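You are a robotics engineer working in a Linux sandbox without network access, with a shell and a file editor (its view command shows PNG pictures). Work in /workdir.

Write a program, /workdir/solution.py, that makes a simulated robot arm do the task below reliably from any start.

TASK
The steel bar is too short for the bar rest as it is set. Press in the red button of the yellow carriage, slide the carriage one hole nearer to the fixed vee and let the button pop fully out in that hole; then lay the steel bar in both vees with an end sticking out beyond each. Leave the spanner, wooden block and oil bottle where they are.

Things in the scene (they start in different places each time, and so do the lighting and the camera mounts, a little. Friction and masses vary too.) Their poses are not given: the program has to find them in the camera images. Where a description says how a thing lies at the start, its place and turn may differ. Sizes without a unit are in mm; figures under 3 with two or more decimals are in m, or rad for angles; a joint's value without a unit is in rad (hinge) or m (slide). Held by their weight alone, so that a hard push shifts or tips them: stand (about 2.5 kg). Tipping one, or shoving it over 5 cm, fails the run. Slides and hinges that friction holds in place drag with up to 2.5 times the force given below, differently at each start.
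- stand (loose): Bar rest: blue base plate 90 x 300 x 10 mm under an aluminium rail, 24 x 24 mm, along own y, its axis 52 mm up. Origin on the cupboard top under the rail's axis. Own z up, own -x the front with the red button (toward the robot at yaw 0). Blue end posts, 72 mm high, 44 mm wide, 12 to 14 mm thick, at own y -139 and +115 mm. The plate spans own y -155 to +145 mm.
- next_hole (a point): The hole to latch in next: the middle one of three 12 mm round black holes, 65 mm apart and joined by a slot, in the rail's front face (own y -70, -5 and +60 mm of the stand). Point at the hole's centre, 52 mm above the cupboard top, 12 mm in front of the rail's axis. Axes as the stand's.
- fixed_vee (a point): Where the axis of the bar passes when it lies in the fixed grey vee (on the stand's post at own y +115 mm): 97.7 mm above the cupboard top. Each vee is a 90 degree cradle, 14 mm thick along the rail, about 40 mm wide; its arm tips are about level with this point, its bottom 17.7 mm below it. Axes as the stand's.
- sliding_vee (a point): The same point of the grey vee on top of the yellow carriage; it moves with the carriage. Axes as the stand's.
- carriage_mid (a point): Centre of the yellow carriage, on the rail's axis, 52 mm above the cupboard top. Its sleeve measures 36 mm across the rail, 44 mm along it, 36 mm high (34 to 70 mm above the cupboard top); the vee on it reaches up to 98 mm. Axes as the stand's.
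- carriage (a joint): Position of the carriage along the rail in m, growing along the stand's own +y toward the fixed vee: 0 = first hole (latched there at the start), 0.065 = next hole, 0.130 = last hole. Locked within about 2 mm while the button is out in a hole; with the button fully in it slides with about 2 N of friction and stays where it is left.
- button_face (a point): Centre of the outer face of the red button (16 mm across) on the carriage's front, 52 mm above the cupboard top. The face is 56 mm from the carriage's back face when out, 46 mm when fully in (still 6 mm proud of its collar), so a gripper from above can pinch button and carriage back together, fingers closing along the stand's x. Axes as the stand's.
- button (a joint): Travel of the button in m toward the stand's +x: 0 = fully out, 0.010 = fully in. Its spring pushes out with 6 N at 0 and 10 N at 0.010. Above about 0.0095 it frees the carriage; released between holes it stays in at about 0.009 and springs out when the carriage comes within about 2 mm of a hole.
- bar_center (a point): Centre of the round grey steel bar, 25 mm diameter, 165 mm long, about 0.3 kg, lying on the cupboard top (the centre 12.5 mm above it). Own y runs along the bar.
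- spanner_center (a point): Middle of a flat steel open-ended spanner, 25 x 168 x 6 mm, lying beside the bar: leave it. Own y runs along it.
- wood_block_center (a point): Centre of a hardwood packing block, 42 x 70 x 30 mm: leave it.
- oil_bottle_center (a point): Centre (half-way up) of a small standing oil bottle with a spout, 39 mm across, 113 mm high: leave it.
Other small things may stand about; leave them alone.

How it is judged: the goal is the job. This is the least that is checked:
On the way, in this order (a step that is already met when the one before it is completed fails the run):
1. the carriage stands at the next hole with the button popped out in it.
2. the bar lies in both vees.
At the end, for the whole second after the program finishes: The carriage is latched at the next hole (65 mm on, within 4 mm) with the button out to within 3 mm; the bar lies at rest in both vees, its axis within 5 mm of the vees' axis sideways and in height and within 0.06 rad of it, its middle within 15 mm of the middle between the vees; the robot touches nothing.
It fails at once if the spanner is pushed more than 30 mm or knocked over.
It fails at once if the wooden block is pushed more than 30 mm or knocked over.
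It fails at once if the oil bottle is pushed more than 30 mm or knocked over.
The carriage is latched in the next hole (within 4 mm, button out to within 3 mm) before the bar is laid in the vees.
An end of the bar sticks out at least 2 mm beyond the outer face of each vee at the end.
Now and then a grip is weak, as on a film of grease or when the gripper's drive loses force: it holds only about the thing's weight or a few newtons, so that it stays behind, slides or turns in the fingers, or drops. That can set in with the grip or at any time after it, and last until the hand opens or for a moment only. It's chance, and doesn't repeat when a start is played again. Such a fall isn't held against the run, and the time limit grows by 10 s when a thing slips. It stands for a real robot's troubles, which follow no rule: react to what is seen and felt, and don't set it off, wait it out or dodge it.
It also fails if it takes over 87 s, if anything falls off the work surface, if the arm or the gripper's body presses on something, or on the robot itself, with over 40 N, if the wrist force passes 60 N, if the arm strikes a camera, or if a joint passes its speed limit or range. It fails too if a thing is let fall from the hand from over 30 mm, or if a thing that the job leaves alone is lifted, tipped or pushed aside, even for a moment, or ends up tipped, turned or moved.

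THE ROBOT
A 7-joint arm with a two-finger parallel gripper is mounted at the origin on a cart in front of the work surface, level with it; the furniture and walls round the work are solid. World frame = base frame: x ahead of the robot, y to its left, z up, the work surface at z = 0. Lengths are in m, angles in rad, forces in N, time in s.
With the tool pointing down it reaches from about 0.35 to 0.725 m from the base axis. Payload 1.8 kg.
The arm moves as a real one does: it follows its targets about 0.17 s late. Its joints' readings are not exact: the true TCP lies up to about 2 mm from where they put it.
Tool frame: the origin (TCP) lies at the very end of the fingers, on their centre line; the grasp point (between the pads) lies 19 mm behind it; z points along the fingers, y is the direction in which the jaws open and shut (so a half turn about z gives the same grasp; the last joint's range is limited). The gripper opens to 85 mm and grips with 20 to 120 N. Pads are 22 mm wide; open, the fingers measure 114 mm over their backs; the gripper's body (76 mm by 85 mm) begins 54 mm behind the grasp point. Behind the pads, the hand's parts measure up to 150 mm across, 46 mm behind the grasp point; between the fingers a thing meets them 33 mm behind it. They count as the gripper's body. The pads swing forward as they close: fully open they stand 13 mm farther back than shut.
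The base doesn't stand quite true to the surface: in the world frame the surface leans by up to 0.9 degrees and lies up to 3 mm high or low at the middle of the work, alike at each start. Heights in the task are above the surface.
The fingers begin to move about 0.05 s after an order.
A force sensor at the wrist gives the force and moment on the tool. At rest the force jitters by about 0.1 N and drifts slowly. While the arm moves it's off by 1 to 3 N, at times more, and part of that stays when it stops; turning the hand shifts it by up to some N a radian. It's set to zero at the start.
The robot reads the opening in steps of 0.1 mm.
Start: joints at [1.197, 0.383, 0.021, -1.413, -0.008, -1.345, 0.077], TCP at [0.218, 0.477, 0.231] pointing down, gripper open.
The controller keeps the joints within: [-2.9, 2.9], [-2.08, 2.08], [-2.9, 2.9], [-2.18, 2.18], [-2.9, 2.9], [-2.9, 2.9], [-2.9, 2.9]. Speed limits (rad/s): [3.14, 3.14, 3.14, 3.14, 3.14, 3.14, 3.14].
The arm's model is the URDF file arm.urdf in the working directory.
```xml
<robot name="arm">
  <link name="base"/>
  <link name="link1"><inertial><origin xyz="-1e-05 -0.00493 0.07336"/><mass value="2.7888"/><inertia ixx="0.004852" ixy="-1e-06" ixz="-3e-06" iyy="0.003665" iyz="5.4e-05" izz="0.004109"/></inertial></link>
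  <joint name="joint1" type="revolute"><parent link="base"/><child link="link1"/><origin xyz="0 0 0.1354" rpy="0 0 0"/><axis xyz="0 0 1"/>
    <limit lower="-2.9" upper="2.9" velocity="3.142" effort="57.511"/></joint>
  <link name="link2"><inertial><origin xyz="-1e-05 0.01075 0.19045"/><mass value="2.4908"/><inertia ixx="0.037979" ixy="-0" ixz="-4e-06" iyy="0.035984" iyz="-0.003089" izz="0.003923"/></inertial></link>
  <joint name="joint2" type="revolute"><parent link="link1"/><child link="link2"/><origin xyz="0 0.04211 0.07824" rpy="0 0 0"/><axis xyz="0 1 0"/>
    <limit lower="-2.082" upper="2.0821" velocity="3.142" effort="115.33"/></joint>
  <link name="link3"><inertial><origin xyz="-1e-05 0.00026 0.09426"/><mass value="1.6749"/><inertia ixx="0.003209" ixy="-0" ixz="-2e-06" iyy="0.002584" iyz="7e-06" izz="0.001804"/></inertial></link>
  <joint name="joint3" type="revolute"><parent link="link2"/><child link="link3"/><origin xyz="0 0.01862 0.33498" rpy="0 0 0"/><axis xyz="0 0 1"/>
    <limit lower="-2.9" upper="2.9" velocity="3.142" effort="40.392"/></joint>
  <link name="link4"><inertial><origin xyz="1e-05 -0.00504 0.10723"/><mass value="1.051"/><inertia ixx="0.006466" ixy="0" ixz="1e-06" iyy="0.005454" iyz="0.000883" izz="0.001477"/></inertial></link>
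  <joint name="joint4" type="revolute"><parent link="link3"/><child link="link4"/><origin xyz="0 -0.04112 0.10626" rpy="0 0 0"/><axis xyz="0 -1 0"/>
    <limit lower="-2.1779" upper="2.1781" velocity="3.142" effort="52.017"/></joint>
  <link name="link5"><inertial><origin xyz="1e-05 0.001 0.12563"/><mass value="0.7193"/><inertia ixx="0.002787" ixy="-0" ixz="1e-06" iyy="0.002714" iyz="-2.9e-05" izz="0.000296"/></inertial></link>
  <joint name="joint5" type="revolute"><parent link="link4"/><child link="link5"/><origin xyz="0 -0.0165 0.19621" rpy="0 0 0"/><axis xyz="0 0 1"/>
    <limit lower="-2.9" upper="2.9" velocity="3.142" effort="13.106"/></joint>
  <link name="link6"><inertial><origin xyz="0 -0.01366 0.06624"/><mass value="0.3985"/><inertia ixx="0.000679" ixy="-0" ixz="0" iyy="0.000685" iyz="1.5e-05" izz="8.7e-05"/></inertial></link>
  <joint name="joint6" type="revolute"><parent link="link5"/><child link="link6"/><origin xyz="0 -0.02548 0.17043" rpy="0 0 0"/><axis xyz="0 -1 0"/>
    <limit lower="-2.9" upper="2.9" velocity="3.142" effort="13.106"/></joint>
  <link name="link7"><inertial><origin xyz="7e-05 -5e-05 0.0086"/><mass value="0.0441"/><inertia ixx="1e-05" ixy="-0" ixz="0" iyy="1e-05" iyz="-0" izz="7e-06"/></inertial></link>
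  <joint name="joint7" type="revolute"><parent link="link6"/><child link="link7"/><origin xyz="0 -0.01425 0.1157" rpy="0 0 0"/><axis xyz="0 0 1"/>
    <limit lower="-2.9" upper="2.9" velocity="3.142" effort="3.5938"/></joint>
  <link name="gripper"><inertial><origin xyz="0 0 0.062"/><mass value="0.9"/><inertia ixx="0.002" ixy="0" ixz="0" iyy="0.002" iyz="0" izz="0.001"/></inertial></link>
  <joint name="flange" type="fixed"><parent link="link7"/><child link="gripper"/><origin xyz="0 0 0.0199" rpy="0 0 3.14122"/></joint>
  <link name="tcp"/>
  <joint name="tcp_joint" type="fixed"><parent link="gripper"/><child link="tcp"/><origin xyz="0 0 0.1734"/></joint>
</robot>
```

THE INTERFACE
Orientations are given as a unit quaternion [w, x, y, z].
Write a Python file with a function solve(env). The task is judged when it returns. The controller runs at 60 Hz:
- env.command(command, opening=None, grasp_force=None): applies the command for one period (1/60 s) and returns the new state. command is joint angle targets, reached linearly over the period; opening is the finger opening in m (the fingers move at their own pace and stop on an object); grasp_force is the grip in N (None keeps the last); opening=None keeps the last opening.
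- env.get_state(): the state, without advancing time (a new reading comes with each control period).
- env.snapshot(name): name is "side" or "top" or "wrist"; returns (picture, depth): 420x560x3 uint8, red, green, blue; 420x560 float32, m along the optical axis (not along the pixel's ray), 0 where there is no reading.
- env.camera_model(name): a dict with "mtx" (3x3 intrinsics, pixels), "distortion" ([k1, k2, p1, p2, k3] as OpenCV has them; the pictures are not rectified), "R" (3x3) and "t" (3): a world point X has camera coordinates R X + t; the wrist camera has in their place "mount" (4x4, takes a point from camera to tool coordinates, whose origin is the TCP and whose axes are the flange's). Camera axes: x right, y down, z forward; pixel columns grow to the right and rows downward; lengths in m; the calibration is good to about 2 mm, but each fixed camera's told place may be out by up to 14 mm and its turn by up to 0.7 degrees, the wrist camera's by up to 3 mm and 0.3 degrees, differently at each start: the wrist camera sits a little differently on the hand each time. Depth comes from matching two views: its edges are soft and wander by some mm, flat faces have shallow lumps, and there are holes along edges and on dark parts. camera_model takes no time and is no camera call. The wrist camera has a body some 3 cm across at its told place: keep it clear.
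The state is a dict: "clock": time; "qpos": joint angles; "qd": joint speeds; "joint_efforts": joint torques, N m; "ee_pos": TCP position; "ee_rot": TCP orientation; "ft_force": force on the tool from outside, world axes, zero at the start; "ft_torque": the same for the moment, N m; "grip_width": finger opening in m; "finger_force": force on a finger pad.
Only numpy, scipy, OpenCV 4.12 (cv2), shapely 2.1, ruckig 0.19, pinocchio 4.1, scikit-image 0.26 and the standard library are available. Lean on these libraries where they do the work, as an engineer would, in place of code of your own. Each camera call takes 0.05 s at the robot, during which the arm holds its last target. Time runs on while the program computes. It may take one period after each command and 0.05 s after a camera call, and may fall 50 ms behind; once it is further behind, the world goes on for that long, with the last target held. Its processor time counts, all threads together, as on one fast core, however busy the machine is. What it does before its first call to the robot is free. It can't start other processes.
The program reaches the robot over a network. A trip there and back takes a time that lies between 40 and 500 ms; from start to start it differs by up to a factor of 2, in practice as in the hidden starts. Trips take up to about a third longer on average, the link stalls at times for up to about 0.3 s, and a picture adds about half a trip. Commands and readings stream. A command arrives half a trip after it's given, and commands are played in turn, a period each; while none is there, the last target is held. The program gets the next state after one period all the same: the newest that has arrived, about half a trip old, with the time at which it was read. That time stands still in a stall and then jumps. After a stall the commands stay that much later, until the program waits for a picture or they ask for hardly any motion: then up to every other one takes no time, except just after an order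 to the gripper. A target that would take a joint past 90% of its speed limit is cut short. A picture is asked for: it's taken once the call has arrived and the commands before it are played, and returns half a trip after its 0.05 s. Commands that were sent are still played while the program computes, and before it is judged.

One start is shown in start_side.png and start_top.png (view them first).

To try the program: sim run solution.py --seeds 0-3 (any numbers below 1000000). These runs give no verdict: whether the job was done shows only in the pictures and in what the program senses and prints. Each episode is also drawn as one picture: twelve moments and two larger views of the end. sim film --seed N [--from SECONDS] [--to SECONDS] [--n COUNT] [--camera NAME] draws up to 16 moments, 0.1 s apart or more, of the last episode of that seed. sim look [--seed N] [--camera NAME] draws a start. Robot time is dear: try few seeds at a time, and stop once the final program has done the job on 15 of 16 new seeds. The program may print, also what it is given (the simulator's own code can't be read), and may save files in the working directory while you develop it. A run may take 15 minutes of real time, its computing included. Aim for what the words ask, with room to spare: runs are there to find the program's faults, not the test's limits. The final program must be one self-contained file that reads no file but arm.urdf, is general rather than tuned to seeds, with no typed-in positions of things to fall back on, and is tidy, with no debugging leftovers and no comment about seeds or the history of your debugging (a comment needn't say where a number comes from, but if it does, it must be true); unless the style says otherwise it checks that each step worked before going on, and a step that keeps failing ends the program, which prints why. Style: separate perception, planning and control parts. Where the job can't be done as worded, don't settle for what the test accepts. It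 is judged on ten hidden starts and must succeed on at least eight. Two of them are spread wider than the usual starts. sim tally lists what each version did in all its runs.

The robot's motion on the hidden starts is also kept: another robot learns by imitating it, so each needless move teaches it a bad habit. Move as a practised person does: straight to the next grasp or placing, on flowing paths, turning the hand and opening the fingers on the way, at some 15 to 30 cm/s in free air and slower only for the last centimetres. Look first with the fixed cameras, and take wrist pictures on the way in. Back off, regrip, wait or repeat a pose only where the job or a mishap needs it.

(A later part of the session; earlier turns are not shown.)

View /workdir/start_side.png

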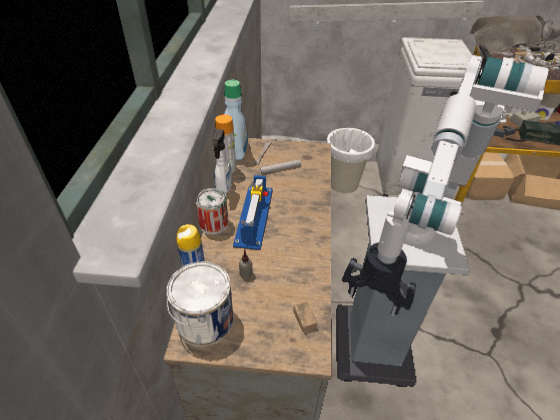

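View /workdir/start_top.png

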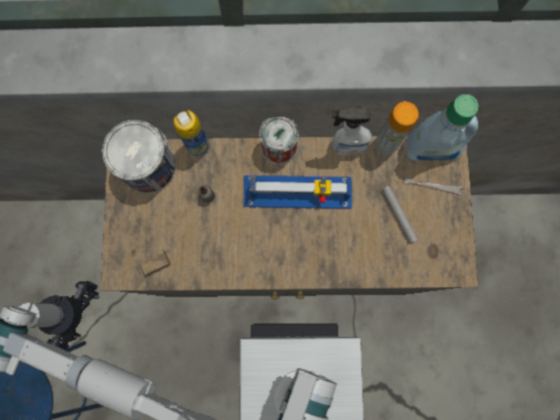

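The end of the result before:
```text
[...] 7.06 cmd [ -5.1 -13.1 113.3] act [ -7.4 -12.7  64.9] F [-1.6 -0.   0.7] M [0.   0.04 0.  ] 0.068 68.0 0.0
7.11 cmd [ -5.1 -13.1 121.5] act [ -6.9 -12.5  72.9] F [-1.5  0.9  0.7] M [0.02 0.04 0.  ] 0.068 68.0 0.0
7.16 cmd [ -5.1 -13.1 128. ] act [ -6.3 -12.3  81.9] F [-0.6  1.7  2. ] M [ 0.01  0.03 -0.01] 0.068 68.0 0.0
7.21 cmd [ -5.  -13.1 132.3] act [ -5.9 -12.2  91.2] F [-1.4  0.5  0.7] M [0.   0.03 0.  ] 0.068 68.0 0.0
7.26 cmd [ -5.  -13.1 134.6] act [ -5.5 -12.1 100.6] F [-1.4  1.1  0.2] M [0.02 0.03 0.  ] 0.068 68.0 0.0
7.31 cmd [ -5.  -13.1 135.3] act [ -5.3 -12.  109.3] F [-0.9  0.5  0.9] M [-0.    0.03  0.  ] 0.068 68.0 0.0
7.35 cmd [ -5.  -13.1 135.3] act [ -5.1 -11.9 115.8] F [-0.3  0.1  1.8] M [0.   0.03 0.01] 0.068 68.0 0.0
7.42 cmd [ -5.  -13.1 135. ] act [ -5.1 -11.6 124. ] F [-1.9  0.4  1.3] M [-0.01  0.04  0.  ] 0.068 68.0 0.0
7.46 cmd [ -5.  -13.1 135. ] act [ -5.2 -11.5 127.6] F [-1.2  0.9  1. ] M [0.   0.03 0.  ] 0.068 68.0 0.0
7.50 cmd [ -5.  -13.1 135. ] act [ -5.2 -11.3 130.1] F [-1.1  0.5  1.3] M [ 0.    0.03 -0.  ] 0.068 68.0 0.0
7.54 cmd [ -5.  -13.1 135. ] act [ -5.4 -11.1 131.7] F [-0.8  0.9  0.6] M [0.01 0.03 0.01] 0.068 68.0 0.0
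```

```bash
cd /workdir; wc -l solution.py; python3 dev/log.py data/run_1799219732346942010.pkl 3.9 12.7 5; python3 dev/jl.py -1 4.2 8 8
```

```bash
cd /workdir; python3 dev/log.py data/run_1799219728442225375.pkl 4.4 8 6
```

```text
1062 solution.py
3.90 cmd [ -7.7 -73.1  56.4] act [ -6.4 -75.   73.8] F [ 1.   1.8 -0.1] M [ 0.03 -0.01 -0.01] 0.068 68.0 0.0
3.98 cmd [ -6.6 -73.1  52.3] act [ -7.  -74.3  67.4] F [1.1 1.7 0.1] M [ 0.01 -0.01 -0.01] 0.068 68.0 0.0
4.05 cmd [ -5.2 -73.1  49.2] act [ -7.1 -73.9  63.3] F [1.9 2.2 0.4] M [ 0.04 -0.02 -0.03] 0.068 68.0 0.0
4.15 cmd [ -4.9 -73.1  48.8] act [ -7.1 -74.7  57.9] F [1.7 1.1 0.8] M [ 0.02 -0.01 -0.02] 0.068 68.0 0.0
4.22 cmd [ -5.  -73.1  49. ] act [ -6.7 -74.8  54.6] F [1.4 0.7 0.2] M [ 0.   -0.01 -0.02] 0.0 68.0 0.0
4.31 cmd [ -5.  -73.1  49. ] act [ -5.9 -74.3  51.1] F [2.  1.1 0. ] M [ 0.   -0.01 -0.02] 0.0 68.0 0.0
4.40 cmd [ -5.  -73.1  49. ] act [ -7.3 -74.1  49.9] F [-1.7  1.1  1.9] M [-0.01  0.26 -0.01] 0.0 62.2 0.1
4.47 cmd [ -5.  -73.1  49. ] act [ -8.  -74.8  50. ] F [ 0.5  3.  11.2] M [ 0.4   0.63 -0.01] 0.0 51.3 7.0
4.54 cmd [ -5.  -73.1  49. ] act [ -5.2 -74.9  51. ] F [ 3.9  1.8 18.6] M [ 0.35  0.28 -0.02] 0.0 44.9 41.6
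4.64 cmd [ -5. -73.  49.] act [ -5.2 -74.9  51. ] F [ 3.7  2.2 16.1] M [ 0.37  0.51 -0.02] 0.0 44.9 40.8
4.71 cmd [ -5.  -70.5  49.6] act [ -5.2 -74.9  51. ] F [ 2.5  0.9 15.2] M [ 0.18  0.71 -0.1 ] 0.0 44.9 39.9
4.81 cmd [ -5.  -63.8  50.1] act [ -5.2 -74.9  51. ] F [ 2.9  1.4 15.6] M [ 0.21  0.63 -0.06] 0.0 44.9 40.2
4.88 cmd [ -5. -56.  50.] act [ -5.2 -74.9  51. ] F [ 2.9  1.3 15.3] M [ 0.25  0.63 -0.03] 0.0 44.9 40.2
4.97 cmd [ -5.  -48.5  50. ] act [ -5.2 -74.9  51.1] F [ 2.7  0.3 12.4] M [ 0.19  0.64 -0.02] 0.0 44.9 39.6
5.07 cmd [ -5. -41.  50.] act [ -5.2 -74.9  51.1] F [ 4.3 -3.1  8.3] M [-0.16  0.46 -0.14] 0.0 44.9 39.8
5.14 cmd [ -5.  -33.5  50. ] act [ -5.4 -74.6  51.3] F [ 6.2 -6.   5.6] M [-0.3   0.19 -0.12] 0.0 44.7 40.1
5.22 cmd [ -5. -26.  50.] act [ -5.3 -66.7  51.1] F [ 5.7 -2.8  7.5] M [-0.2   0.42 -0.05] 0.0 44.7 41.3
5.32 cmd [ -5.  -18.5  50. ] act [ -5.4 -58.8  51.1] F [ 4.5 -3.9  7.7] M [-0.21  0.44 -0.07] 0.0 44.7 41.3
5.39 cmd [ -5. -11.  50.] act [ -5.4 -52.1  51. ] F [ 4.1 -3.9  6.6] M [-0.22  0.49 -0.05] 0.0 44.7 41.4
5.47 cmd [-5.  -5.5 50. ] act [ -5.4 -44.5  50.9] F [ 4.6 -3.9  7.1] M [-0.21  0.49 -0.05] 0.0 44.7 41.2
5.53 cmd [-5.  -4.1 50. ] act [ -5.5 -39.3  50.9] F [ 5.2 -3.9  7.5] M [-0.22  0.47 -0.06] 0.0 44.7 41.1
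5.62 cmd [-5.  -4.5 50. ] act [ -5.5 -31.8  50.9] F [ 4.5 -3.   6.9] M [-0.22  0.46 -0.04] 0.0 44.7 41.0
5.72 cmd [-5.  -4.5 50. ] act [ -5.6 -23.8  50.8] F [ 4.6 -2.8  6.8] M [-0.18  0.44 -0.03] 0.0 44.7 40.9
5.81 cmd [-5.  -4.5 50. ] act [ -5.6 -21.3  50.8] F [ 4.4 -3.4  6.9] M [-0.19  0.44 -0.03] 0.0 44.7 40.8
5.88 cmd [-5.  -4.5 50. ] act [ -5.6 -20.5  50.8] F [ 4.5 -3.3  6.9] M [-0.18  0.43 -0.03] 0.0 44.7 40.9
5.97 cmd [-5.  -4.5 50. ] act [ -5.6 -20.2  50.8] F [ 4.3 -3.2  7.1] M [-0.19  0.43 -0.03] 0.0 44.7 40.9
6.04 cmd [-5.  -4.5 50. ] act [ -5.6 -20.1  50.8] F [ 4.5 -3.4  7.1] M [-0.19  0.43 -0.02] 0.0 44.7 40.9
6.14 cmd [-5.  -4.5 50. ] act [ -5.6 -20.1  50.8] F [ 4.4 -3.3  7.1] M [-0.19  0.43 -0.03] 0.0 44.7 40.9
6.23 cmd [-5.  -4.5 50. ] act [ -5.6 -20.1  50.8] F [ 4.6 -3.3  7. ] M [-0.18  0.43 -0.02] 0.0 44.7 40.9
6.30 cmd [-5.  -4.5 50. ] act [ -5.6 -20.1  50.8] F [ 4.5 -3.3  7.1] M [-0.18  0.43 -0.02] 0.0 44.7 40.9
6.38 cmd [-5.  -4.5 50. ] act [ -5.6 -20.1  50.8] F [ 4.4 -3.2  7. ] M [-0.19  0.43 -0.02] 0.0 44.7 40.9
6.48 cmd [-5.  -4.5 50. ] act [ -5.6 -20.1  50.8] F [ 4.5 -3.3  7.1] M [-0.19  0.43 -0.02] 0.0 44.7 40.9
6.57 cmd [-5.  -4.5 50. ] act [ -5.6 -20.1  50.8] F [ 4.5 -3.2  7.1] M [-0.19  0.43 -0.02] 0.0 44.7 40.9
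6.62 cmd [-5.  -4.5 50. ] act [ -5.6 -20.1  50.8] F [ 4.4 -3.3  7.1] M [-0.18  0.44 -0.01] 0.0 44.7 40.9
6.73 cmd [-5.  -4.5 50. ] act [ -5.6 -20.1  50.8] F [ 4.4 -3.3  7.2] M [-0.19  0.43 -0.02] 0.0 44.7 40.9
6.81 cmd [-5.  -4.5 50. ] act [ -5.6 -20.1  50.8] F [ 4.6 -3.2  7.1] M [-0.2   0.42 -0.02] 0.0 44.7 40.9
6.88 cmd [-5.  -4.5 50. ] act [ -5.6 -20.1  50.8] F [ 4.5 -3.1  7.1] M [-0.18  0.44 -0.02] 0.0 44.7 40.9
6.97 cmd [-5.  -4.5 50. ] act [ -5.6 -20.1  50.8] F [ 4.6 -3.3  7.2] M [-0.18  0.44 -0.02] 0.0 44.7 40.9
7.07 cmd [-5.  -4.5 50. ] act [ -5.6 -20.1  50.8] F [ 4.5 -3.2  7.1] M [-0.18  0.43 -0.01] 0.0 44.7 40.9
7.14 cmd [-5.  -4.5 50. ] act [ -5.6 -20.1  50.8] F [ 4.5 -3.3  7.1] M [-0.19  0.42 -0.01] 0.0 44.7 40.9
7.20 cmd [ -5.  -14.4  50. ] act [ -5.6 -20.1  50.8] F [ 4.4 -3.3  7.1] M [-0.19  0.42 -0.01] 0.0 44.7 40.9
7.32 cmd [ -5.  -14.4  50. ] act [ -5.6 -20.1  50.8] F [ 4.5 -3.3  7.3] M [-0.19  0.43 -0.03] 0.068 44.7 40.9
7.39 cmd [ -5.  -14.4  50. ] act [ -6.4 -20.   50.4] F [ 1.3 -1.1  6.4] M [-0.21  0.07 -0.02] 0.068 47.3 9.1
7.47 cmd [ -5.  -14.4  50. ] act [ -6.4 -15.2  49.3] F [ 0.1 -1.3  1.7] M [-0.18  0.1  -0.01] 0.068 59.2 0.0
7.56 cmd [ -5.  -14.4  51.9] act [-4.4 -9.5 49. ] F [1.  1.3 1.2] M [ 0.03  0.01 -0.02] 0.068 67.9 0.0
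7.64 cmd [ -5.  -14.4  58.4] act [ -5.1 -11.8  49.1] F [1.2 0.  0.9] M [-0.07  0.01 -0.03] 0.068 68.0 0.0
7.71 cmd [ -5.  -14.4  70.8] act [ -5.6 -13.3  48.7] F [ 1.9  0.6 -0.4] M [-0.02 -0.02 -0.02] 0.068 68.0 0.0
7.81 cmd [ -5.1 -14.4  86.9] act [ -7.4 -14.8  50.2] F [1.2 0.8 0.3] M [-0.05  0.   -0.02] 0.068 68.0 0.0
7.90 cmd [ -5.1 -14.4 103.8] act [ -7.7 -13.3  57.9] F [1.  1.1 0.1] M [-0.02  0.   -0.02] 0.068 68.0 0.0
7.97 cmd [ -5.1 -14.4 118.9] act [ -6.5 -12.6  68.8] F [2.1 1.7 1. ] M [ 0.01 -0.02 -0.02] 0.068 68.0 0.0
8.06 cmd [ -5.  -14.4 129.7] act [ -5.4 -11.8  82.6] F [1.3 3.6 0. ] M [ 0.02 -0.03 -0.02] 0.068 68.0 0.0
8.13 cmd [ -5.  -14.4 134.6] act [ -4.9 -11.6  96.3] F [2.2 1.3 0.6] M [ 0.01 -0.02 -0.01] 0.068 68.0 0.0
8.22 cmd [ -5.  -14.4 135.4] act [ -4.6 -11.6 112.2] F [1.4 1.8 0.4] M [ 0.   -0.02 -0.02] 0.068 68.0 0.0
8.31 cmd [ -5.  -14.4 135. ] act [ -4.5 -11.6 123.2] F [1.1 2.1 1.4] M [ 0.   -0.01 -0.01] 0.068 68.0 0.0
8.38 cmd [ -5.  -14.4 135. ] act [ -4.6 -11.9 129.3] F [1.4 1.4 1.7] M [ 0.01 -0.02 -0.01] 0.068 68.0 0.0
8.48 cmd [ -5.  -14.4 135. ] act [ -4.9 -12.9 132.8] F [1.8 1.4 0.4] M [ 0.   -0.01 -0.01] 0.068 68.0 0.0
8.73 cmd [ -5.2 -14.6 134.3] act [ -5.2 -14.1 134.5] F [1.6 1.2 0.4] M [ 0.   -0.02 -0.01] 0.068 68.0 0.0
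8.82 cmd [ -6.3 -15.5 130.2] act [ -5.1 -14.2 134.7] F [1.4 1.2 0.6] M [ 0.02 -0.02 -0.02] 0.068 68.0 0.0
8.90 cmd [ -8.4 -17.2 120.5] act [ -5.1 -14.3 134.7] F [1.4 1.4 0.7] M [ 0.02 -0.02 -0.02] 0.068 68.0 0.0
8.98 cmd [-10.  -18.5 106.7] act [ -4.9 -14.6 134.7] F [1.2 1.5 0.5] M [ 0.01 -0.   -0.01] 0.068 68.0 0.0
9.07 cmd [-10.  -18.4  91.7] act [ -3.6 -16.3 132. ] F [1.4 0.9 1.5] M [ 0.   -0.02 -0.01] 0.068 68.0 0.0
9.15 cmd [ -9.9 -18.4  78.4] act [ -5.2 -17.3 123.5] F [1.6 1.2 1.8] M [ 0.   -0.01 -0.02] 0.068 68.0 0.0
9.22 cmd [ -9.9 -18.4  69.4] act [ -8.  -17.9 112.2] F [2.7 0.9 1. ] M [-0.   -0.01 -0.02] 0.068 68.0 0.0
9.31 cmd [ -9.8 -18.4  64.6] act [ -8.9 -18.2  98.9] F [1.9 1.3 0.1] M [ 0.01 -0.01 -0.01] 0.068 68.0 0.0
9.41 cmd [ -9.4 -18.4  60.8] act [ -9.2 -18.3  84.5] F [ 1.5  1.8 -0.9] M [-0.01 -0.02 -0.01] 0.068 68.0 0.0
9.47 cmd [ -8.7 -18.4  56.7] act [ -9.2 -18.4  77.8] F [ 1.4  1.8 -0.2] M [ 0.01 -0.02 -0.01] 0.068 68.0 0.0
9.57 cmd [ -7.6 -18.4  52.7] act [ -9.3 -18.7  69.2] F [1.8 1.5 0.8] M [ 0.   -0.01 -0.02] 0.068 68.0 0.0
9.65 cmd [ -6.2 -18.4  49.3] act [ -9.1 -18.9  63.7] F [1.7 0.7 0.6] M [ 0.03 -0.01 -0.02] 0.068 68.0 0.0
9.73 cmd [ -5.8 -18.4  48.8] act [ -8.6 -19.   58.9] F [1.8 1.1 0.9] M [ 0.01 -0.01 -0.02] 0.068 68.0 0.0
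9.82 cmd [ -5.9 -18.4  49. ] act [ -7.7 -19.2  54.6] F [2. 1. 1.] M [ 0.01 -0.01 -0.01] 0.068 68.0 0.0
9.89 cmd [ -5.9 -18.4  49. ] act [ -7.1 -19.3  51.5] F [1.5 1.  0.1] M [ 0.   -0.02 -0.01] 0.0 68.0 0.0
9.99 cmd [ -5.9 -18.4  49. ] act [ -6.6 -19.2  49.7] F [ 1.3  1.2 -0.1] M [-0.   -0.02 -0.01] 0.0 64.5 0.0
10.07 cmd [ -5.9 -18.4  49. ] act [ -6.5 -18.9  49.3] F [1.7 1.1 0.3] M [ 0.   -0.01 -0.01] 0.0 53.7 0.0
10.16 cmd [ -5.9 -18.4  49. ] act [ -5.5 -18.9  49.7] F [4.7 1.3 5.8] M [ 0.05  0.35 -0.03] 0.0 44.9 42.4
10.24 cmd [ -5.9 -18.4  49. ] act [ -5.5 -18.9  49.7] F [4.9 1.3 6.7] M [ 0.09  0.31 -0.03] 0.0 44.9 42.2
10.32 cmd [ -5.9 -17.1  50.4] act [ -5.5 -18.9  49.7] F [4.7 1.4 8.3] M [ 0.14  0.32 -0.03] 0.0 44.9 42.4
10.41 cmd [ -5.9 -12.4  50. ] act [ -5.5 -18.9  49.7] F [4.8 1.4 6.7] M [ 0.1   0.31 -0.02] 0.0 44.9 42.2
10.47 cmd [-5.9 -8.3 50. ] act [ -5.5 -18.9  49.7] F [4.7 1.2 7. ] M [ 0.11  0.33 -0.03] 0.0 44.9 42.2
10.56 cmd [-5.9 -7.1 50. ] act [ -5.5 -18.9  49.8] F [ 4.4 -0.1  5.2] M [-0.02  0.34 -0.05] 0.0 44.9 41.7
10.65 cmd [-5.9 -7.5 50. ] act [ -5.5 -18.9  49.8] F [ 4.6 -0.4  4.5] M [ 0.    0.31 -0.03] 0.0 44.9 41.7
10.74 cmd [-5.9 -7.5 50. ] act [ -5.5 -19.   49.8] F [ 4.6 -2.1  5. ] M [-0.1   0.33 -0.1 ] 0.0 44.9 41.5
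10.82 cmd [-5.9 -7.5 50. ] act [ -5.6 -19.   49.8] F [ 5.4 -2.2  3.3] M [-0.13  0.17 -0.02] 0.0 44.9 41.8
10.91 cmd [-5.9 -7.5 50. ] act [ -5.7 -19.   49.9] F [ 6.6 -3.3  1.9] M [-0.22 -0.05 -0.03] 0.0 44.9 41.3
10.98 cmd [-5.9 -7.5 50. ] act [ -5.7 -18.8  49.9] F [ 6.4 -3.4  2.1] M [-0.25 -0.01 -0.03] 0.0 44.9 41.3
11.07 cmd [-5.9 -7.5 50. ] act [ -5.7 -18.6  49.9] F [ 6.5 -3.4  2.1] M [-0.25 -0.01 -0.03] 0.0 44.9 41.4
11.15 cmd [-5.9 -7.5 50. ] act [ -5.7 -18.6  49.9] F [ 6.5 -3.4  1.8] M [-0.25 -0.   -0.02] 0.0 44.9 41.4
11.22 cmd [-5.9 -7.5 50. ] act [ -5.7 -18.6  49.9] F [ 6.4 -3.4  2. ] M [-0.24 -0.   -0.02] 0.0 44.9 41.4
11.29 cmd [-5.9 -7.5 50. ] act [ -5.7 -18.6  49.9] F [ 6.6 -3.5  2. ] M [-0.24 -0.   -0.03] 0.0 44.9 41.4
11.40 cmd [-5.9 -7.5 50. ] act [ -5.7 -18.6  49.9] F [ 6.5 -3.4  2.1] M [-0.24 -0.01 -0.03] 0.0 44.9 41.4
11.48 cmd [-5.9 -7.5 50. ] act [ -5.7 -18.6  49.9] F [ 6.4 -3.5  2.1] M [-0.25 -0.   -0.02] 0.0 44.9 41.4
11.57 cmd [-5.9 -7.5 50. ] act [ -5.7 -18.6  49.9] F [ 6.4 -3.4  1.8] M [-0.24 -0.01 -0.02] 0.0 44.9 41.4
11.65 cmd [-5.9 -7.5 50. ] act [ -5.7 -18.6  49.9] F [ 6.5 -3.4  2. ] M [-0.25 -0.01 -0.02] 0.0 44.9 41.4
11.73 cmd [-5.9 -7.5 50. ] act [ -5.7 -18.6  49.9] F [ 6.4 -3.4  1.9] M [-0.25 -0.   -0.03] 0.0 44.9 41.4
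11.81 cmd [-5.9 -7.5 50. ] act [ -5.7 -18.6  49.9] F [ 6.4 -3.4  1.9] M [-0.25  0.   -0.02] 0.0 44.9 41.4
11.90 cmd [-5.9 -7.5 50. ] act [ -5.7 -18.6  49.9] F [ 6.4 -3.3  2. ] M [-0.25 -0.   -0.03] 0.0 44.9 41.4
11.98 cmd [-5.9 -7.5 50. ] act [ -5.7 -18.6  49.9] F [ 6.5 -3.5  1.9] M [-0.25  0.   -0.03] 0.0 44.9 41.4
12.06 cmd [-5.9 -7.5 50. ] act [ -5.7 -18.6  49.9] F [ 6.4 -3.4  2.1] M [-0.24 -0.01 -0.03] 0.0 44.9 41.4
12.15 cmd [-5.9 -7.5 50. ] act [ -5.7 -18.6  49.9] F [ 6.4 -3.4  1.9] M [-0.25 -0.01 -0.02] 0.0 44.9 41.4
12.23 cmd [ -5.9 -18.4  50. ] act [ -5.7 -18.6  49.9] F [ 6.3 -3.4  2. ] M [-0.25 -0.01 -0.02] 0.068 44.9 41.4
12.32 cmd [ -5.9 -18.4  50. ] act [ -5.7 -18.6  49.9] F [ 6.5 -3.5  2. ] M [-0.25  0.01 -0.03] 0.068 44.9 41.4
12.40 cmd [ -5.9 -18.4  50. ] act [ -6.3 -18.5  49.2] F [ 2.3 -2.2  1.3] M [-0.25 -0.08 -0.02] 0.068 48.4 0.2
12.47 cmd [ -5.9 -18.4  50.1] act [ -8.2 -13.2  48.5] F [ 0.6  0.3 -0.2] M [-0.08  0.03 -0.02] 0.068 59.2 0.0
12.57 cmd [ -5.9 -18.4  51.9] act [-5.7 -9.8 48.4] F [ 4.4  2.5 -0. ] M [ 0.09 -0.23 -0.02] 0.068 67.9 0.0
12.65 cmd [ -5.9 -18.4  58.4] act [ -8.1 -14.   48.9] F [1.5 0.7 1.9] M [-0.05  0.   -0.01] 0.068 68.0 0.0
4.23 [-2.5 -8.9 -1.  -0.  -0.2 -7.8 -1.6] [  1.34 -15.18  -0.47   3.97  -0.73   0.42   0.11] 0.068
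4.40 [-0.4 -1.6 -1.4 -0.4 -2.3 -6.3 -0.5] [  1.01 -14.56  -0.14   4.47  -0.62   0.71   0.11] 0.062152
4.52 [-2.7 -2.8 -0.4  1.1 -0.2 -2.4  4.7] [  1.24 -13.11  -0.26   3.05  -0.39   0.47   0.07] 0.045152
4.65 [-1.3 -2.2 -0.4  1.9 -4.9 -3.6  8.2] [  0.7  -13.05  -0.4    3.98  -0.32   0.71  -0.03] 0.044879999999999996
4.79 [-13.9   3.3  -0.5   8.1  -7.   -4.7  -2.7] [  0.69 -13.09  -0.39   3.97  -0.31   0.74  -0.02] 0.044879999999999996
4.92 [-35.9   9.5  -0.6  19.4  -9.1 -10.3 -23.3] [  1.39 -18.02  -0.39   2.21  -0.32   0.73   0.1 ] 0.044879999999999996
5.07 [-48.9  13.7  -4.6  24.8 -21.9  -9.2 -30.3] [  2.35 -22.01  -0.42   0.96   0.01   0.4    0.  ] 0.044879999999999996
5.18 [-56.6  15.1 -11.1  25.7 -25.5  -4.9 -36.4] [  4.76 -22.19   0.22   0.82   0.19   0.12   0.08] 0.044744
5.33 [-54.5  13.6 -11.   22.6 -24.9  -4.8 -34.6] [  3.88 -21.75   0.18   1.21   0.07   0.37   0.08] 0.044744
5.46 [-53.9  12.5 -11.   20.3 -24.5  -4.9 -34. ] [  3.66 -21.57   0.2    1.31   0.11   0.44   0.09] 0.044744
5.58 [-36.4   8.8 -11.   13.6 -24.7  -3.  -16.4] [  3.62 -21.5    0.21   1.37   0.1    0.45   0.1 ] 0.044744
5.72 [-16.    5.  -10.7   7.1 -23.1  -1.5   3.3] [  2.78 -21.2    0.22   1.41   0.04   0.44   0.09] 0.044744
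5.87 [ -9.5   3.9 -10.9   5.  -23.6  -0.7  10. ] [  3.38 -21.39   0.22   1.41   0.01   0.43   0.09] 0.044744
5.99 [ -8.4   3.7 -10.9   4.7 -23.7  -0.5  11.2] [  3.46 -21.38   0.22   1.37  -0.     0.43   0.1 ] 0.044744
6.12 [ -8.3   3.6 -10.9   4.6 -23.8  -0.5  11.5] [  3.48 -21.39   0.22   1.38  -0.     0.43   0.11] 0.044744
6.26 [ -8.3   3.6 -10.9   4.6 -23.8  -0.4  11.5] [  3.49 -21.38   0.21   1.36  -0.     0.43   0.1 ] 0.044744
6.38 [ -8.3   3.6 -10.9   4.6 -23.8  -0.4  11.5] [  3.49 -21.39   0.22   1.37   0.     0.43   0.1 ] 0.044744
6.53 [ -8.3   3.6 -10.9   4.6 -23.8  -0.4  11.5] [  3.49 -21.4    0.21   1.37  -0.     0.42   0.1 ] 0.044744
6.63 [ -8.2   3.6 -10.9   4.6 -23.8  -0.4  11.5] [  3.48 -21.37   0.22   1.37   0.     0.42   0.11] 0.044744
6.78 [ -8.3   3.6 -10.9   4.6 -23.8  -0.4  11.5] [  3.48 -21.38   0.22   1.37  -0.     0.42   0.1 ] 0.044744
6.92 [ -8.3   3.6 -10.9   4.6 -23.8  -0.4  11.5] [  3.49 -21.38   0.22   1.37   0.01   0.43   0.11] 0.044744
7.07 [ -8.3   3.6 -10.9   4.6 -23.8  -0.4  11.5] [  3.49 -21.38   0.22   1.37   0.     0.43   0.11] 0.044744
7.18 [  1.4   1.9 -10.9   1.6 -24.    0.9  21.3] [  3.48 -21.39   0.22   1.38   0.     0.42   0.12] 0.044744
7.33 [ 11.    0.2 -10.9  -1.4 -24.1   2.3  31. ] [  0.31 -20.25   0.21   2.02   0.01   0.33  -0.02] 0.044744
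7.46 [ 2.7  0.8 -5.  -2.2 -1.7  0.6 18.3] [  0.16 -17.17   0.9    4.77  -0.06  -0.49  -0.1 ] 0.056712
7.59 [ 6.   6.2  2.2 -5.4  6.1 12.4  1.7] [ -1.79 -17.92  -0.69   5.77  -0.48  -0.37  -0.13] 0.068
7.71 [  0.8  31.2   2.  -21.1  -1.7  50.3   3.6] [ -1.23 -21.55  -1.23   7.1   -0.46  -0.44  -0.09] 0.068
7.83 [ -1.3  62.3   2.  -46.7  -0.6 101.7   3.2] [ -0.87 -26.83  -1.77   9.54  -0.14  -0.41  -0.1 ] 0.068
7.99 [  2.9  64.1   1.9 -56.7  -3.  115.2   2.6] [ -1.05 -24.44  -2.15   9.07  -0.02  -0.45  -0.1 ] 0.068
```

```text
4.40 cmd [ -5.  -72.9  49. ] act [ -6.5 -72.9  54.2] F [-0.1 -0.1  0.4] M [ 0.   -0.    0.01] 0.068 68.0 0.0
4.50 cmd [ -5.  -72.9  49. ] act [ -6.  -72.7  50.5] F [-0.4  0.4  0. ] M [ 0.01 -0.01  0.  ] 0.0 68.0 0.0
4.58 cmd [ -5.  -72.9  49. ] act [ -7.3 -72.9  49.5] F [-0.4  0.4  2.2] M [ 0.    0.06 -0.  ] 0.0 63.4 0.0
4.70 cmd [ -5.  -72.9  49. ] act [ -5.8 -73.4  50.2] F [ 2.3  2.3 13.1] M [0.42 0.19 0.  ] 0.0 46.4 11.0
4.80 cmd [ -5.  -72.9  49. ] act [ -5.4 -73.5  50.6] F [ 1.4  1.9 13.5] M [ 0.36  0.6  -0.03] 0.0 44.7 41.0
4.90 cmd [ -5.  -71.1  49.5] act [ -5.4 -73.5  50.6] F [ 1.1  1.5 13.3] M [ 0.28  0.63 -0.09] 0.0 44.7 40.8
5.00 cmd [ -5.  -63.6  50.1] act [ -5.4 -73.5  50.6] F [ 1.1  0.9 12.5] M [ 0.21  0.63 -0.12] 0.0 44.7 40.7
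5.10 cmd [ -5.  -54.2  50. ] act [ -5.4 -73.5  50.6] F [ 1.1 -0.2 11.9] M [ 0.12  0.67 -0.12] 0.0 44.7 40.4
5.20 cmd [ -5.  -45.2  50. ] act [ -5.4 -73.5  50.6] F [ 2.  -1.6  7.2] M [ 0.05  0.47 -0.01] 0.0 44.7 40.0
5.31 cmd [ -5.  -36.2  50. ] act [ -5.5 -73.6  50.8] F [ 3.  -4.3  3.8] M [-0.23  0.35 -0.09] 0.0 44.7 40.4
5.41 cmd [ -5.  -27.2  50. ] act [ -5.4 -67.7  50.6] F [ 3.  -5.8  5.8] M [-0.35  0.39 -0.14] 0.0 44.7 40.6
5.50 cmd [ -5.  -18.2  50. ] act [ -5.4 -59.2  50.6] F [ 2.4 -5.4  4.9] M [-0.33  0.42 -0.11] 0.0 44.7 40.5
5.60 cmd [-5.  -9.5 50. ] act [ -5.4 -50.5  50.5] F [ 2.4 -5.2  5.5] M [-0.34  0.48 -0.12] 0.0 44.7 40.4
5.70 cmd [-5.  -4.4 50. ] act [ -5.4 -41.5  50.5] F [ 1.5 -4.3  6.4] M [-0.33  0.54 -0.12] 0.0 44.7 40.3
5.79 cmd [-5.  -4.3 50. ] act [ -5.4 -33.3  50.4] F [ 1.5 -5.2  5.4] M [-0.33  0.59 -0.12] 0.0 44.7 40.2
5.89 cmd [-5.  -4.5 50. ] act [ -5.4 -25.9  50.4] F [ 0.7 -3.6  6.3] M [-0.3   0.65 -0.09] 0.0 44.7 40.2
6.00 cmd [-5.  -4.5 50. ] act [ -5.4 -22.7  50.4] F [ 0.8 -4.5  6. ] M [-0.3   0.65 -0.11] 0.0 44.7 40.2
6.11 cmd [-5.  -4.5 50. ] act [ -5.4 -22.   50.4] F [ 1.2 -4.4  6.4] M [-0.29  0.65 -0.09] 0.0 44.7 40.2
6.20 cmd [-5.  -4.5 50. ] act [ -5.4 -21.9  50.4] F [ 1.2 -4.5  6.4] M [-0.29  0.65 -0.1 ] 0.0 44.7 40.2
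6.30 cmd [-5.  -4.5 50. ] act [ -5.4 -21.8  50.4] F [ 1.2 -4.6  6.4] M [-0.28  0.65 -0.09] 0.0 44.7 40.2
6.38 cmd [-5.  -4.5 50. ] act [ -5.4 -21.8  50.4] F [ 1.3 -4.5  6.4] M [-0.29  0.65 -0.1 ] 0.0 44.7 40.2
6.51 cmd [-5.  -4.5 50. ] act [ -5.4 -21.8  50.4] F [ 1.3 -4.4  6.5] M [-0.3   0.65 -0.09] 0.0 44.7 40.2
6.60 cmd [-5.  -4.5 50. ] act [ -5.4 -21.8  50.4] F [ 1.2 -4.4  6.4] M [-0.29  0.65 -0.09] 0.0 44.7 40.2
6.70 cmd [-5.  -4.5 50. ] act [ -5.4 -21.8  50.4] F [ 1.2 -4.4  6.5] M [-0.29  0.65 -0.09] 0.0 44.7 40.2
6.80 cmd [-5.  -4.5 50. ] act [ -5.4 -21.9  50.4] F [ 1.2 -4.6  6.4] M [-0.3   0.65 -0.09] 0.0 44.7 40.2
6.90 cmd [-5.  -4.5 50. ] act [ -5.4 -21.8  50.4] F [ 1.2 -4.5  6.3] M [-0.29  0.65 -0.09] 0.0 44.7 40.2
7.00 cmd [-5.  -4.5 50. ] act [ -5.4 -21.8  50.3] F [ 1.3 -4.5  6.4] M [-0.29  0.65 -0.09] 0.0 44.7 40.2
7.10 cmd [-5.  -4.5 50. ] act [ -5.4 -21.8  50.4] F [ 1.2 -4.3  6.4] M [-0.29  0.65 -0.1 ] 0.0 44.7 40.2
7.20 cmd [-5.  -4.5 50. ] act [ -5.4 -21.8  50.4] F [ 1.2 -4.4  6.4] M [-0.29  0.66 -0.09] 0.0 44.7 40.2
7.31 cmd [-5.  -4.5 50. ] act [ -5.4 -21.8  50.4] F [ 1.2 -4.6  6.3] M [-0.28  0.65 -0.1 ] 0.0 44.7 40.2
7.32 cmd [ -5.  -13.6  50. ] act [ -5.4 -21.8  50.4] F [ 1.2 -4.4  6.3] M [-0.29  0.65 -0.09] 0.0 44.7 40.2
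7.51 cmd [ -5.  -16.6  50. ] act [ -5.4 -21.8  50.4] F [ 1.2 -4.5  6.2] M [-0.28  0.65 -0.08] 0.068 44.7 40.2
7.59 cmd [ -5.  -16.6  50. ] act [ -5.7 -21.7  50. ] F [ 1.3 -1.3  5.8] M [-0.21  0.41 -0.05] 0.068 46.1 9.1
7.71 cmd [ -5.  -16.6  50. ] act [ -4.8 -13.8  48.1] F [-0.2  0.8 -0.6] M [ 0.08 -0.02  0.01] 0.068 62.7 0.0
7.79 cmd [ -5.  -16.6  52.7] act [ -4.7 -10.7  48. ] F [-0.1  2.2 -0.2] M [ 0.19 -0.04  0.01] 0.068 68.0 0.0
7.89 cmd [ -5.  -16.6  62.7] act [ -5.  -14.7  48.6] F [-0.3  0.4  0.4] M [ 0.04 -0.01 -0.  ] 0.068 68.0 0.0
8.00 cmd [ -5.1 -16.6  80.2] act [ -4.9 -17.8  50.2] F [-0.5 -0.3 -0.1] M [-0.03  0.    0.  ] 0.068 68.0 0.0
```

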